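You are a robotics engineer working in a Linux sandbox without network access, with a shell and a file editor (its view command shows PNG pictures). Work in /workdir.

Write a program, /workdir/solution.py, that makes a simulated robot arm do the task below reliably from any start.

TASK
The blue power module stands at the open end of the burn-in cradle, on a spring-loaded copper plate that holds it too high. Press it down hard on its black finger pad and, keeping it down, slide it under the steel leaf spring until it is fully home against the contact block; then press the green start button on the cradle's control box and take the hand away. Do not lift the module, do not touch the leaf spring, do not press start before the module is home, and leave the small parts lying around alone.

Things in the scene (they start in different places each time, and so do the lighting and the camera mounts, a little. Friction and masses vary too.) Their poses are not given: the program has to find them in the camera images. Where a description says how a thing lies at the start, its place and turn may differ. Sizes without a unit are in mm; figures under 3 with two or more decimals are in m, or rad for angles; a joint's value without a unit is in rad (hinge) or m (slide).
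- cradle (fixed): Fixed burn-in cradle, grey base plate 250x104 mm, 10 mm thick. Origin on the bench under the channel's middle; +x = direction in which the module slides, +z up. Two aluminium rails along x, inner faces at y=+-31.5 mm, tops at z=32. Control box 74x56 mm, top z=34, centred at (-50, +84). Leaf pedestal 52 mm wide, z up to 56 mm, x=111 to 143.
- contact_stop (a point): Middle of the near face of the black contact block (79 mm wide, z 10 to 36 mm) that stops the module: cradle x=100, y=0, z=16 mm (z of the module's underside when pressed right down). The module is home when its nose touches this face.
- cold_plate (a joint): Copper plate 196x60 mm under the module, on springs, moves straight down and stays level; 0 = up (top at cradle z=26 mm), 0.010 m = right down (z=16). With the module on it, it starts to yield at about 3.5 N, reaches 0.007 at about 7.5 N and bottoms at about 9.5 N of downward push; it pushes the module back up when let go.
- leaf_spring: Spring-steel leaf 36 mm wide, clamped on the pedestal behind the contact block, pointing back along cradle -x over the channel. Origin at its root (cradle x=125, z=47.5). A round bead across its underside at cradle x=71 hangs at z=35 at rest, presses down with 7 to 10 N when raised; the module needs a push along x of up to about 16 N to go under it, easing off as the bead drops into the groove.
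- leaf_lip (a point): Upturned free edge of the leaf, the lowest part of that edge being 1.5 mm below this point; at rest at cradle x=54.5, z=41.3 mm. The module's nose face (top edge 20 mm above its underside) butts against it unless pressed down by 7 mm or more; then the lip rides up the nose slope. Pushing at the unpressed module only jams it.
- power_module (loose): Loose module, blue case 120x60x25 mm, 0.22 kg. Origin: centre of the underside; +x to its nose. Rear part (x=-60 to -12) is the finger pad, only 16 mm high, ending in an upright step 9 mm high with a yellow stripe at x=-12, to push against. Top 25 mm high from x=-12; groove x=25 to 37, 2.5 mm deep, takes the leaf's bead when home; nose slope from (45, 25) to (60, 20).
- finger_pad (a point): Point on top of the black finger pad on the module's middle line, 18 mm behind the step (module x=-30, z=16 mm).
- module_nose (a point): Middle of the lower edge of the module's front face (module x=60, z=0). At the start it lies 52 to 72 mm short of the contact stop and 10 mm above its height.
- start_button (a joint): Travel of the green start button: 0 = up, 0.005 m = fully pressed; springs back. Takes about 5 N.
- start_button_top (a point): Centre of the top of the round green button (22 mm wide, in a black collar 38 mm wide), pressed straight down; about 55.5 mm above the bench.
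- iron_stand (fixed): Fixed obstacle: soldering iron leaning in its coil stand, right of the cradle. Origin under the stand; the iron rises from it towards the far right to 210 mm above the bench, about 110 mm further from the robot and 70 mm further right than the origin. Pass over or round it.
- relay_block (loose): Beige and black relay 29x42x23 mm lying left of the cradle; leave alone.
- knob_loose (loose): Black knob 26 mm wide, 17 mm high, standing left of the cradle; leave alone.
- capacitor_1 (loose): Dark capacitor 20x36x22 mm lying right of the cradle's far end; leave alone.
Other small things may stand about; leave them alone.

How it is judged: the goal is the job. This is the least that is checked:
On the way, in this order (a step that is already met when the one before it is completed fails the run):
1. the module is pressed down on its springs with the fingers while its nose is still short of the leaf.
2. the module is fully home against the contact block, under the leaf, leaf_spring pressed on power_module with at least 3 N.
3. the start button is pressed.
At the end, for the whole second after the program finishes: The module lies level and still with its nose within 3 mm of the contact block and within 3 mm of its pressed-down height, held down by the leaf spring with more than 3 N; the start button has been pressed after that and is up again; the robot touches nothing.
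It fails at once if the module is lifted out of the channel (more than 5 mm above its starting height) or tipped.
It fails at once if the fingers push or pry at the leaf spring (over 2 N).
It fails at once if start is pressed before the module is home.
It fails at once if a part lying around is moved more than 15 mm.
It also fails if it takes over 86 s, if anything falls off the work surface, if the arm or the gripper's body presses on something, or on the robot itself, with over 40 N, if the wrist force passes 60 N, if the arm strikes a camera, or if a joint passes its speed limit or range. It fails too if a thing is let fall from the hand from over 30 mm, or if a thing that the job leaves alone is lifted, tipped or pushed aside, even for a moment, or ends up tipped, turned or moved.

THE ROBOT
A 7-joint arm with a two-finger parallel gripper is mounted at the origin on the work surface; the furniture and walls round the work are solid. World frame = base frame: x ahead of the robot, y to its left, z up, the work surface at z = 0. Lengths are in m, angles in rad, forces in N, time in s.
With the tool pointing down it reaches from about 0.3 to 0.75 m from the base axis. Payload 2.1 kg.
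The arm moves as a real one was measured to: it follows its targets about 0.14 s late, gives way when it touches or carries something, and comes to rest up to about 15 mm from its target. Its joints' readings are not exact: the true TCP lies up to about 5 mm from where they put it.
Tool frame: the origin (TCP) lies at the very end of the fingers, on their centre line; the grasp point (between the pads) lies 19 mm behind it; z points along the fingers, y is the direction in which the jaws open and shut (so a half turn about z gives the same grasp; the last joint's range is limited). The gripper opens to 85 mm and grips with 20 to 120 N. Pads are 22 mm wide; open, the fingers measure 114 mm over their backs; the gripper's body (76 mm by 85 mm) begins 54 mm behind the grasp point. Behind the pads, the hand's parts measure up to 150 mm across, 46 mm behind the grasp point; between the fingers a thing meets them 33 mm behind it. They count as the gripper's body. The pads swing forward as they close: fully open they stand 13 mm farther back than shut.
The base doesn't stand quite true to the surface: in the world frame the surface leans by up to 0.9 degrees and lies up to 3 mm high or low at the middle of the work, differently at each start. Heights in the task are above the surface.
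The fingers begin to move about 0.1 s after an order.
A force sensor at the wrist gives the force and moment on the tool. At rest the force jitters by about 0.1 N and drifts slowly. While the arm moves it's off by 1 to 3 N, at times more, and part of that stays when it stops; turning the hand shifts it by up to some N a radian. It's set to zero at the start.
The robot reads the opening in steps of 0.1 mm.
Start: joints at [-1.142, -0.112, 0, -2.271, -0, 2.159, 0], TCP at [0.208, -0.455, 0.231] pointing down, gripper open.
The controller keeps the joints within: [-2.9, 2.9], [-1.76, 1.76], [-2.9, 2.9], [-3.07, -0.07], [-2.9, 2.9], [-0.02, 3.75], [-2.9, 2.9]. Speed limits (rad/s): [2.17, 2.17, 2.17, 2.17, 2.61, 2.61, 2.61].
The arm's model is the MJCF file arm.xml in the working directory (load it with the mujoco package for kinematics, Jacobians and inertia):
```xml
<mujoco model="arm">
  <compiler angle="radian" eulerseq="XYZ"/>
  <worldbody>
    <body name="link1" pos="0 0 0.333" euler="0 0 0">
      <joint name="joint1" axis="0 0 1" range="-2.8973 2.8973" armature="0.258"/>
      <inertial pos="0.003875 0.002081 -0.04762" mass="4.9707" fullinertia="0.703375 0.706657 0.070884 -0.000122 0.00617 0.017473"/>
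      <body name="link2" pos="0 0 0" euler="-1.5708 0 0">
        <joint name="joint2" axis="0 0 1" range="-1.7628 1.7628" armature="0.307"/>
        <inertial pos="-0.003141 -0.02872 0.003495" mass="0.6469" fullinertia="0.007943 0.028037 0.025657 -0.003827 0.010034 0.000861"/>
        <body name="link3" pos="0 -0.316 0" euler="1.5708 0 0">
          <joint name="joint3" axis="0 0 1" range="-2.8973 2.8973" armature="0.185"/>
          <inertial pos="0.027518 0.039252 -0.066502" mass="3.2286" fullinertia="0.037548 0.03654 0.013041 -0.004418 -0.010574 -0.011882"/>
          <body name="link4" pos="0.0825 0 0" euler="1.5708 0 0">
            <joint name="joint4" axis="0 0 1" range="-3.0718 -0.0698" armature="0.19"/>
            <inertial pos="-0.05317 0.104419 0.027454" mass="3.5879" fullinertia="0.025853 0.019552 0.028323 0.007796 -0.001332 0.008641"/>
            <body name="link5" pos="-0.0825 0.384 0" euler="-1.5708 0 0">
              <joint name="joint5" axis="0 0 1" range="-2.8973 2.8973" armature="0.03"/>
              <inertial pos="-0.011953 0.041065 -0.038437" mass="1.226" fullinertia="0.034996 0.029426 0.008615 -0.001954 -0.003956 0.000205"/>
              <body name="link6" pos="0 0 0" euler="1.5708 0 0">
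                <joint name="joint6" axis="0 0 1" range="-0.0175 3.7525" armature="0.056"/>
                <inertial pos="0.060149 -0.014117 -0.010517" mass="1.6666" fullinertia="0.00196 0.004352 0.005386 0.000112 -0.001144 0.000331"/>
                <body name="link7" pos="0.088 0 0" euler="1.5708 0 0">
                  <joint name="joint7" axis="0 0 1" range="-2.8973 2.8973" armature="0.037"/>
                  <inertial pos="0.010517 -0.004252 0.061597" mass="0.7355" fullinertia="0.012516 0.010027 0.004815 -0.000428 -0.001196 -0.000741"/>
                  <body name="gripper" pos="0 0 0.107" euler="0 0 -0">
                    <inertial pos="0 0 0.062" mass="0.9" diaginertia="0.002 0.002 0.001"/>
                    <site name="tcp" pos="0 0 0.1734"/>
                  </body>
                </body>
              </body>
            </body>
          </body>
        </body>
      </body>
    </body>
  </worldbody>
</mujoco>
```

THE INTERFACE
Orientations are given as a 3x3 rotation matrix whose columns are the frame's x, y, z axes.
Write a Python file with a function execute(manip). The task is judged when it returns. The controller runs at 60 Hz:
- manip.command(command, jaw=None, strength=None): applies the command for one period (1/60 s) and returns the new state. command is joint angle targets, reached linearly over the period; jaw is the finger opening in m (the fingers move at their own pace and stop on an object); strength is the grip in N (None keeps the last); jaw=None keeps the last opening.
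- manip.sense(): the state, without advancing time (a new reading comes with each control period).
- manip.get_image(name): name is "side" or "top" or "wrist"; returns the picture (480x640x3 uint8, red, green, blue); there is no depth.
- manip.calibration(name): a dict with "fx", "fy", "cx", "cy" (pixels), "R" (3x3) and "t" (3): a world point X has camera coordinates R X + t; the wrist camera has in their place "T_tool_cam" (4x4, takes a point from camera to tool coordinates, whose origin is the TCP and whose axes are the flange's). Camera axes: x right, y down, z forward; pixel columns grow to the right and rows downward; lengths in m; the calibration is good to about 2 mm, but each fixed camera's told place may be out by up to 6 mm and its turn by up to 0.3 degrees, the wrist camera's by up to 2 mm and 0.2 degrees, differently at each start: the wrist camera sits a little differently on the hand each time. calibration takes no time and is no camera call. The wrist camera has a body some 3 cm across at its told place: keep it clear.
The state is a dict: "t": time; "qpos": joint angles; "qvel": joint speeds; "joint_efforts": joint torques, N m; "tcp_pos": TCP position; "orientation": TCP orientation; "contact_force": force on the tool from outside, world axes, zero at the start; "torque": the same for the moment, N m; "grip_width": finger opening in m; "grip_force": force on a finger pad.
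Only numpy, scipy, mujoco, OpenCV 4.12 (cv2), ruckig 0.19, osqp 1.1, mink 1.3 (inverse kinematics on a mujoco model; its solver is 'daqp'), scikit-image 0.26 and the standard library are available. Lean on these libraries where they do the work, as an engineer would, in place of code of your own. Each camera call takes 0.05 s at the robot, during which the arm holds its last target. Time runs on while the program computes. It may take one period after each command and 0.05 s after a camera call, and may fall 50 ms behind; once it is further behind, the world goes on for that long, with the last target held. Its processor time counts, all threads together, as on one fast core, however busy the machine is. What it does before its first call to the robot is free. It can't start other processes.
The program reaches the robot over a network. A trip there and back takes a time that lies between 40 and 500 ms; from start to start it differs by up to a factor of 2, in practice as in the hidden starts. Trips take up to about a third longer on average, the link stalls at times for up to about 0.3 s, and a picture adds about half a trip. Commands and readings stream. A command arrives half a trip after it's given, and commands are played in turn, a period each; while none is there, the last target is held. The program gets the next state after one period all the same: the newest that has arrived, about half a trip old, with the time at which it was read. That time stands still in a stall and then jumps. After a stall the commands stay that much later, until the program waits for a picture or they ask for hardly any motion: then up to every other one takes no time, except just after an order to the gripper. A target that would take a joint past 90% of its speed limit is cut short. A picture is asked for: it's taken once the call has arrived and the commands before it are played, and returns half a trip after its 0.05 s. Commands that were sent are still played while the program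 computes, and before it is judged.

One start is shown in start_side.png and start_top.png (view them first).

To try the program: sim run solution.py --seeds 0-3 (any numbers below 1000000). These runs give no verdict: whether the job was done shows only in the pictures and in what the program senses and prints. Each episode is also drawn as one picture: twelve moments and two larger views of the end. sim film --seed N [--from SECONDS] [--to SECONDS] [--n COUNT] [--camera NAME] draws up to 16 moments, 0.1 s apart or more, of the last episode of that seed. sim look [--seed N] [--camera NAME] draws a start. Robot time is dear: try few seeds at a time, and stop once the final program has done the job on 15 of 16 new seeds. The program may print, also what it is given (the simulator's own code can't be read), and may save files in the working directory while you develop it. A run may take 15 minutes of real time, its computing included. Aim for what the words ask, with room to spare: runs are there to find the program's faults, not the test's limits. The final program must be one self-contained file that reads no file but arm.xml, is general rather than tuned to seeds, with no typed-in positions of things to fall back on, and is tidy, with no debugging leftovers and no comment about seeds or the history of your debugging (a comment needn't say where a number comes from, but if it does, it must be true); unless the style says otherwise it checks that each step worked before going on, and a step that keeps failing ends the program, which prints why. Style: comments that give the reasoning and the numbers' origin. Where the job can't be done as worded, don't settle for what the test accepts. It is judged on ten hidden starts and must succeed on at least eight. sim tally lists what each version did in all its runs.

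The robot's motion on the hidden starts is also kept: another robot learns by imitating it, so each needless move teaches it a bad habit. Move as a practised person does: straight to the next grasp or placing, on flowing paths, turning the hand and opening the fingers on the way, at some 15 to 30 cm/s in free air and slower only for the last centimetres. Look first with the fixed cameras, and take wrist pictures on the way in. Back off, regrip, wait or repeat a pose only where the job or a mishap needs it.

View /workdir/start_side.png

View /workdir/start_top.png

```bash
cd /workdir; ls -la; sim --help; sim run --help; sim look --help; sim film --help; nproc; python -V
```

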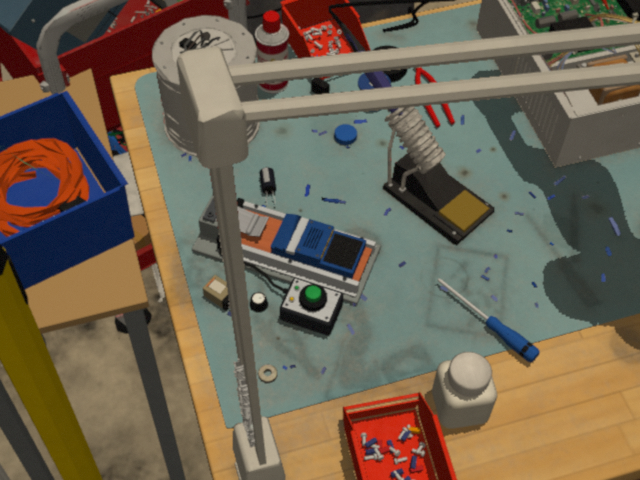

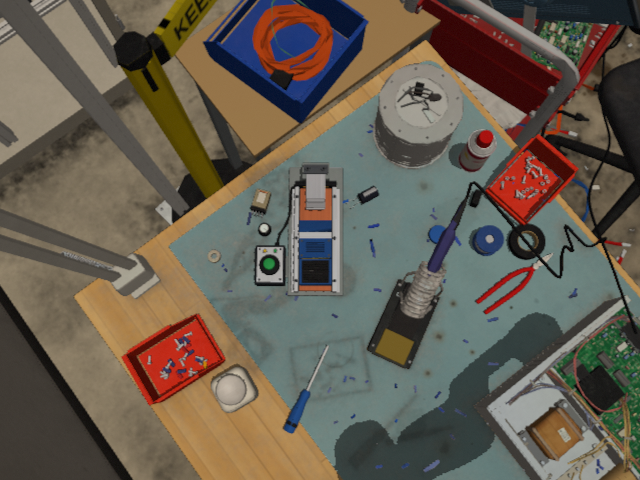

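```text
total 908
drwxr-xr-x  3 agent agent   4096 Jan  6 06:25 .
drwxr-xr-x 23 root  root    4096 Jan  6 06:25 ..
-rw-r--r--  1 agent agent   2528 Jan  1  1970 arm.xml
drwxr-xr-x  2 agent agent   4096 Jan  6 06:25 pics
-rw-r--r--  1 agent agent 453864 Jan  1  1970 start_side.png
-rw-r--r--  1 agent agent 457441 Jan  1  1970 start_top.png
usage: sim [-h] {run,look,film,tally} ...

positional arguments:
  {run,look,film,tally}

options:
  -h, --help            show this help message and exit
usage: sim run [-h] [--seeds SEEDS] [--film] program

positional arguments:
  program

options:
  -h, --help     show this help message and exit
  --seeds SEEDS
  --film
usage: sim look [-h] [--seed SEED] [--camera CAMERA]

options:
  -h, --help       show this help message and exit
  --seed SEED
  --camera CAMERA
usage: sim film [-h] [--seed SEED] [--from START] [--to STOP] [--n N]
                [--camera CAMERA]

options:
  -h, --help       show this help message and exit
  --seed SEED
  --from START
  --to STOP
  --n N
  --camera CAMERA
4
Python 3.13.15
```

```bash
cd /workdir; mkdir -p dev; cat > dev/grab.py <<'E'
import numpy as np, pickle, time, os
def execute(manip):
    d={}
    s=manip.sense(); print(s)
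    for n in ("top","side","wrist"):
        d[n]=manip.get_image(n); d['c'+n]=manip.calibration(n); print(n,d['c'+n], manip.sense()['t'])
    d['s']=s
    k=0
    while os.path.exists(f'/workdir/dev/g{k}.pkl'): k+=1
    pickle.dump(d,open(f'/workdir/dev/g{k}.pkl','wb'))
E
sim run dev/grab.py --seeds 0-1; ls dev pics; sim look --seed 2; sim look --seed 3 --camera top
```

```text
seed 0: ran (3.61 s)
  peaks (forces smoothed over 0.04 s; joint_speed as a share of its limit): {'wrist_N': 0.05, 'joint_speed': 0.0}
  printed:
    {'t': 0.0, 'qpos': array([-1.14200116e+00, -1.10563341e-01,  2.82180436e-05, -2.27050146e+00,
           -1.83060341e-07,  2.15911282e+00,  2.51899523e-06]), 'qvel': array([-0.00309004, -0.00125697, -0.00238715,  0.00114724,  0.0019733 ,
            0.00490478,  0.00033306]), 'joint_efforts': array([ -0.09482548, -26.10611951,  -0.19502236,  22.56702213,
             0.57973923,   2.49502078,  -0.06655538]), 'tcp_pos': array([ 0.20790149, -0.45473102,  0.23092416]), 'orientation': array([[ 4.15798512e-01, -9.09456694e-01, -3.46133829e-04],
           [-9.09456385e-01, -4.15798656e-01,  7.49223010e-04],
           [-8.25307863e-04,  3.26780726e-06, -9.99999659e-01]]), 'contact_force': array([0., 0., 0.]), 'torque': array([-0.00387802, -0.00250845, -0.00583316]), 'grip_force': 0.0, 'grip_width': 0.08538699999999999}
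    top {'fx': 727.5633457176613, 'fy': 727.5633457176613, 'cx': 326.0378088957444, 'cy': 232.7283546923468, 'R': array([[-0.00449244, -0.99996336, -0.00728702],
           [-0.97885692,  0.00588758, -0.20446142],
           [ 0.20449683,  0.00621442, -0.9788475 ]]), 't': array([0.13771343, 0.54972242, 1.26721048])} 0.5333
    side {'fx': 972.6312265695929, 'fy': 972.6312265695929, 'cx': 297.0301120918777, 'cy': 234.15689737686628, 'R': array([[-0.97318038, -0.22988226, -0.00860769],
           [-0.18166975,  0.79095598, -0.58428138],
           [ 0.14112423, -0.56704742, -0.8115055 ]]), 't': array([0.53822721, 0.0504924 , 1.36406927])} 1.3333
    wrist {'fx': 520.1767682781771, 'fy': 520.1767682781771, 'cx': 310.8029220085152, 'cy': 241.5650767226785, 'T_tool_cam': array([[ 9.85948910e-04,  9.62886584e-01,  2.69904530e-01,
            -6.85077547e-02],
           [-9.99999134e-01,  7.13987224e-04,  1.10579595e-03,
             1.63543667e-02],
           [ 8.72047701e-04, -2.69905386e-01,  9.62886453e-01,
            -1.42256371e-01],
           [ 0.00000000e+00,  0.00000000e+00,  0.00000000e+00,
             1.00000000e+00]])} 2.0833
seed 1: ran (3.58 s)
  peaks (forces smoothed over 0.04 s; joint_speed as a share of its limit): {'wrist_N': 0.06, 'joint_speed': 0.0}
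  printed:
    {'t': 0.0, 'qpos': array([-1.14199960e+00, -1.10557901e-01,  3.53708870e-07, -2.27050040e+00,
            2.66996139e-07,  2.15911791e+00, -8.29770438e-07]), 'qvel': array([-0.00263223, -0.00088386,  0.00351846,  0.00201725,  0.0015681 ,
            0.00264198,  0.00169919]), 'joint_efforts': array([  0.30461186, -26.18154918,   0.24382376,  22.54500756,
             0.58778353,   2.49035578,  -0.06827277]), 'tcp_pos': array([ 0.20789052, -0.45473749,  0.23092237]), 'orientation': array([[ 4.15777569e-01, -9.09466270e-01, -3.42678604e-04],
           [-9.09465961e-01, -4.15777710e-01,  7.50012007e-04],
           [-8.24588748e-04, -1.83643232e-07, -9.99999660e-01]]), 'contact_force': array([0., 0., 0.]), 'torque': array([ 0.00575622, -0.01316996,  0.00389647]), 'grip_force': 0.0, 'grip_width': 0.08538699999999999}
    top {'fx': 727.5633457176613, 'fy': 727.5633457176613, 'cx': 326.0378088957444, 'cy': 232.7283546923468, 'R': array([[-0.01895828, -0.99981064,  0.00438876],
           [-0.98552097,  0.01794723, -0.16860106],
           [ 0.16849037, -0.0075216 , -0.9856746 ]]), 't': array([0.1279757 , 0.51667799, 1.28125384])} 0.5
    side {'fx': 972.6312265695929, 'fy': 972.6312265695929, 'cx': 297.0301120918777, 'cy': 234.15689737686628, 'R': array([[-0.97824768, -0.20726495,  0.00852786],
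           [-0.1734046 ,  0.79448772, -0.58199666],
           [ 0.11385223, -0.57081565, -0.81314646]]), 't': array([0.53504099, 0.0443836 , 1.39641187])} 1.3083
    wrist {'fx': 520.1767682781771, 'fy': 520.1767682781771, 'cx': 310.8029220085152, 'cy': 241.5650767226785, 'T_tool_cam': array([[ 9.85948910e-04,  9.62886584e-01,  2.69904530e-01,
            -6.85077732e-02],
           [-9.99999134e-01,  7.13987224e-04,  1.10579595e-03,
             1.63550455e-02],
           [ 8.72047701e-04, -2.69905386e-01,  9.62886453e-01,
            -1.42254134e-01],
           [ 0.00000000e+00,  0.00000000e+00,  0.00000000e+00,
             1.00000000e+00]])} 2.0583
2 run
dev:
g0.pkl
g1.pkl
grab.py

pics:
picture: /workdir/pics/look_1.png
picture: /workdir/pics/look_2.png
```

```bash
cd /workdir; for s in 2 3 4 5 6 7 8 9 10 11 12 13; do sim look --seed $s --camera top; done; sim look --seed 2 --camera wrist; python -c "
import cv2,glob
for f in sorted(glob.glob('pics/*')): print(f,cv2.imread(f).shape)"
```

View /workdir/pics/look_1.png

```text
picture: /workdir/pics/look_3.png
picture: /workdir/pics/look_4.png
picture: /workdir/pics/look_5.png
picture: /workdir/pics/look_6.png
picture: /workdir/pics/look_7.png
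picture: /workdir/pics/look_8.png
picture: /workdir/pics/look_9.png
picture: /workdir/pics/look_10.png
picture: /workdir/pics/look_11.png
picture: /workdir/pics/look_12.png
picture: /workdir/pics/look_13.png
picture: /workdir/pics/look_14.png
picture: /workdir/pics/look_15.png
pics/look_1.png (480, 640, 3)
pics/look_10.png (480, 640, 3)
pics/look_11.png (480, 640, 3)
pics/look_12.png (480, 640, 3)
pics/look_13.png (480, 640, 3)
pics/look_14.png (480, 640, 3)
pics/look_15.png (480, 640, 3)
pics/look_2.png (480, 640, 3)
pics/look_3.png (480, 640, 3)
pics/look_4.png (480, 640, 3)
pics/look_5.png (480, 640, 3)
pics/look_6.png (480, 640, 3)
pics/look_7.png (480, 640, 3)
pics/look_8.png (480, 640, 3)
pics/look_9.png (480, 640, 3)
```

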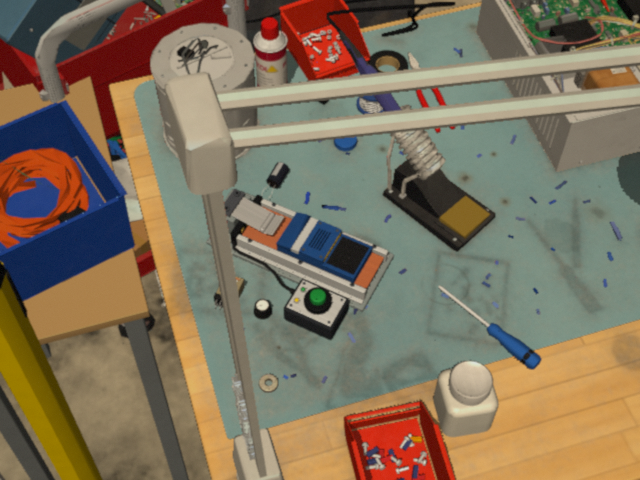

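```bash
cd /workdir; python -c "
import cv2,numpy as np,pickle
ims=[cv2.resize(cv2.imread(f'pics/look_{i}.png')[120:340,210:430],None,fx=2,fy=2,interpolation=cv2.INTER_CUBIC) for i in range(3,15)]
cv2.imwrite('dev/m.png',np.vstack([np.hstack(ims[i:i+4]) for i in (0,4,8)]))
for k in (0,1):
  d=pickle.load(open(f'dev/g{k}.pkl','rb'))
  for n in ('top','side'):
    c=d['c'+n]; print(n,-c['R'].T@c['t'])
"
```

View /workdir/dev/m.png

View /workdir/pics/look_15.png

```text
top [0.27957774 0.12659688 1.35380636]
side [0.34046188 0.85728359 1.14108438]
top [0.29574426 0.12831562 1.34945017]
side [0.37211431 0.87272676 1.15675572]
```

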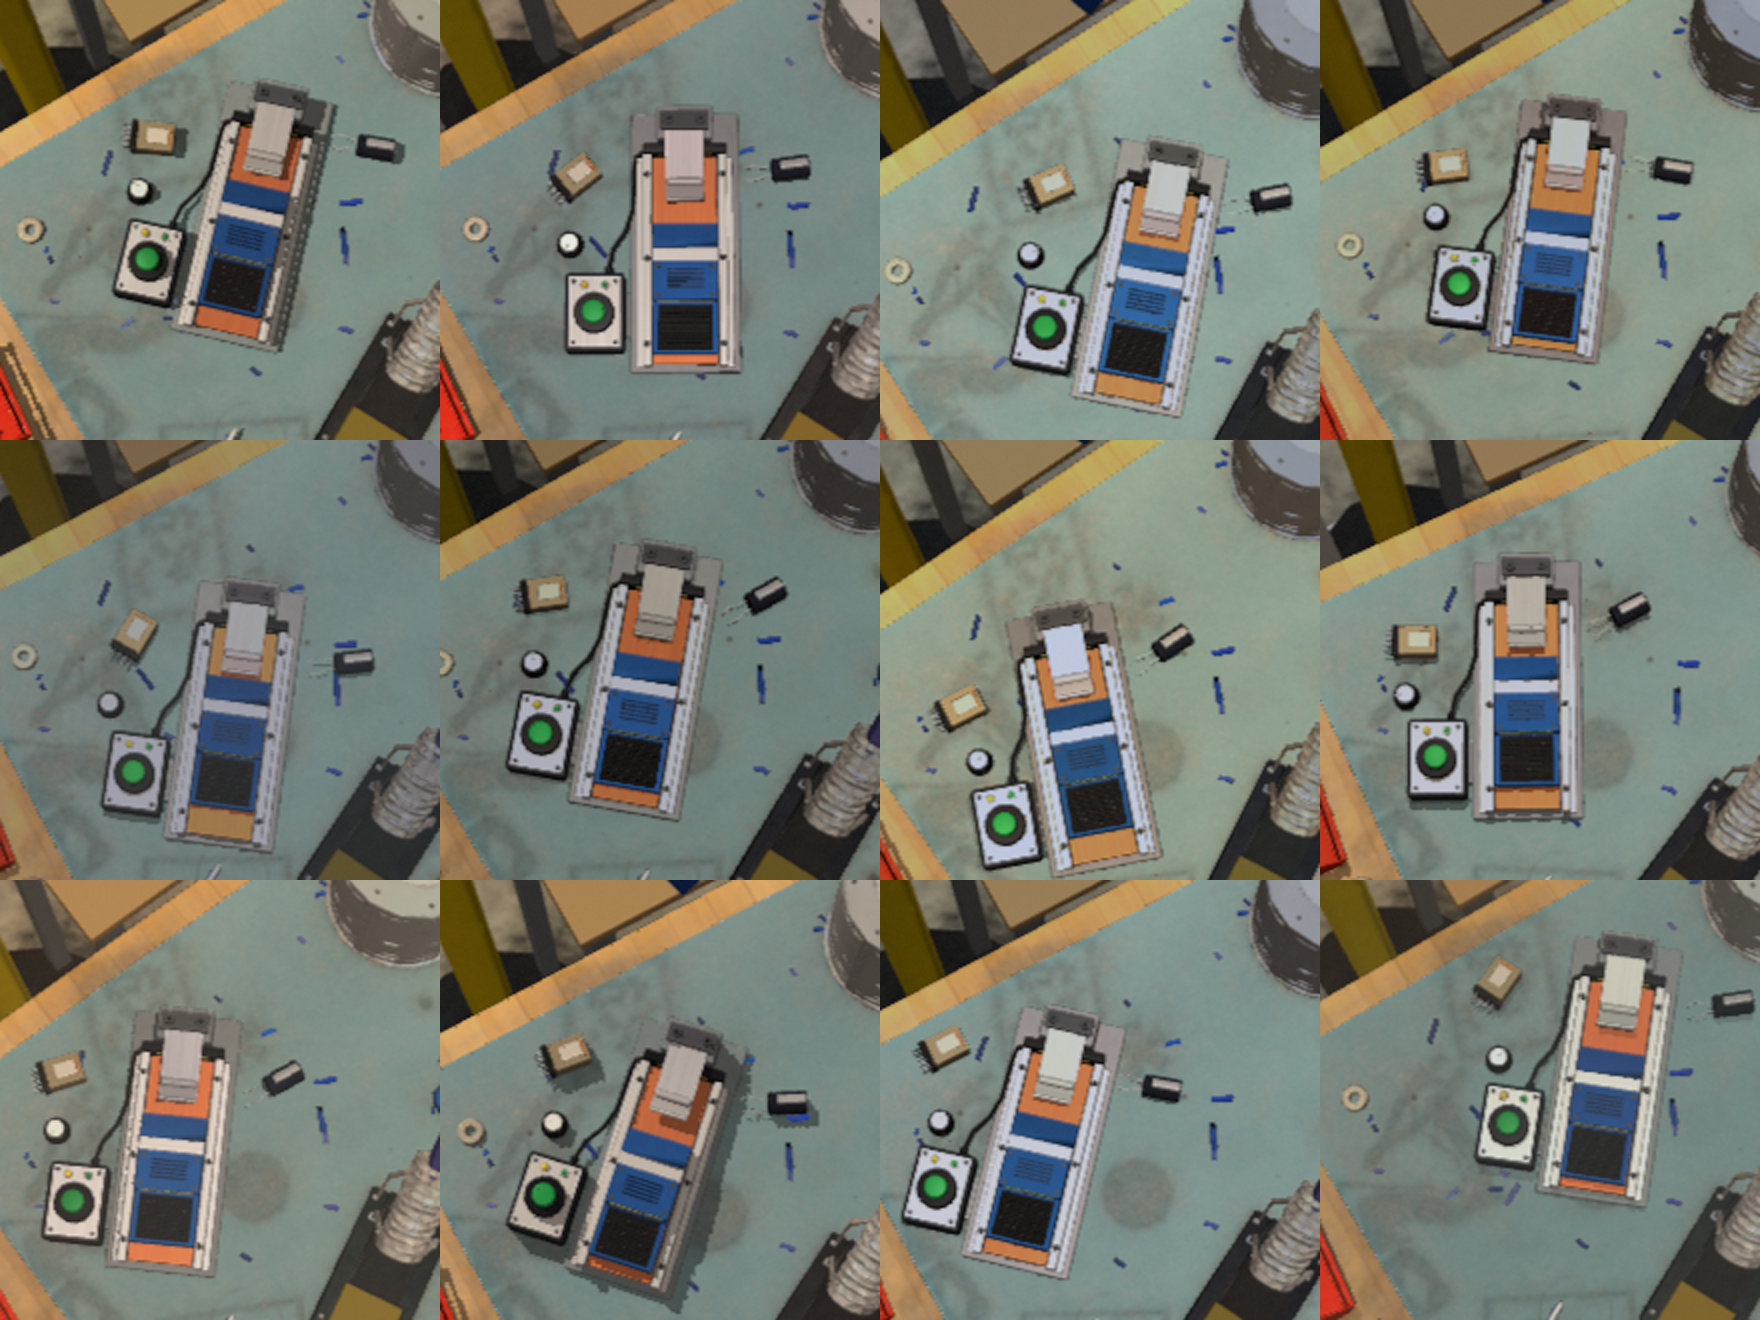

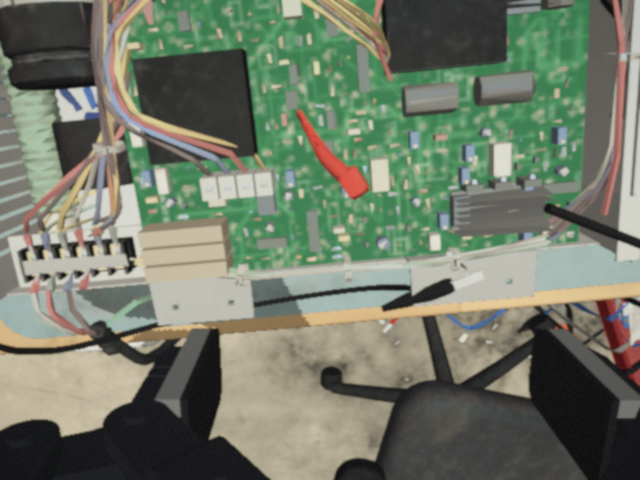

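```bash
cd /workdir; cat > dev/rect.py <<'E'
import cv2,numpy as np,pickle
d=pickle.load(open('dev/g0.pkl','rb'));c=d['ctop']
def proj(P,c):
    X=P@c['R'].T+c['t']; return np.stack([c['fx']*X[...,0]/X[...,2]+c['cx'],c['fy']*X[...,1]/X[...,2]+c['cy']],-1)
xs=np.arange(0.95,0.05,-0.001);ys=np.arange(0.6,-0.5,-0.001)
X,Y=np.meshgrid(xs,ys,indexing='ij');uv=proj(np.stack([X,Y,0*X+0.0],-1),c).astype('f4')
im=cv2.remap(d['top'],uv[...,0],uv[...,1],cv2.INTER_CUBIC)[...,::-1].copy()
for x in np.arange(.1,.95,.1):
    r=int((0.95-x)*1000);cv2.line(im,(0,r),(1100,r),(255,255,255),1);cv2.putText(im,'%.1f'%x,(0,r),0,.5,(0,255,255))
for y in np.arange(-.4,.6,.1):
    r=int((0.6-y)*1000);cv2.line(im,(r,0),(r,900),(255,255,255),1);cv2.putText(im,'%.1f'%y,(r,15),0,.5,(0,255,255))
cv2.imwrite('dev/m.png',im)
# triangulate
def tri(a,b):
    A=[];B=[]
    for (u,v),c in ((a,d['ctop']),(b,d['cside'])):
        o=-c['R'].T@c['t'];r=c['R'].T@np.array([(u-c['cx'])/c['fx'],(v-c['cy'])/c['fy'],1]);r/=np.linalg.norm(r)
        M=np.eye(3)-np.outer(r,r);A.append(M);B.append(M@o)
    return np.linalg.lstsq(np.vstack(A),np.hstack(B),rcond=None)[0]
cv2.imwrite('dev/m2.png',np.hstack([d['top'],d['side']])[...,::-1])
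print(tri((269,265),(313,293)),tri((231,388),(470,370)),tri((425,272),(398,112)))
E
python dev/rect.py
```

View /workdir/dev/m.png

```text
[0.47840223 0.23194784 0.12862777] [0.27519384 0.29261525 0.12554575] [ 0.43743702 -0.02185018  0.20413712]
```

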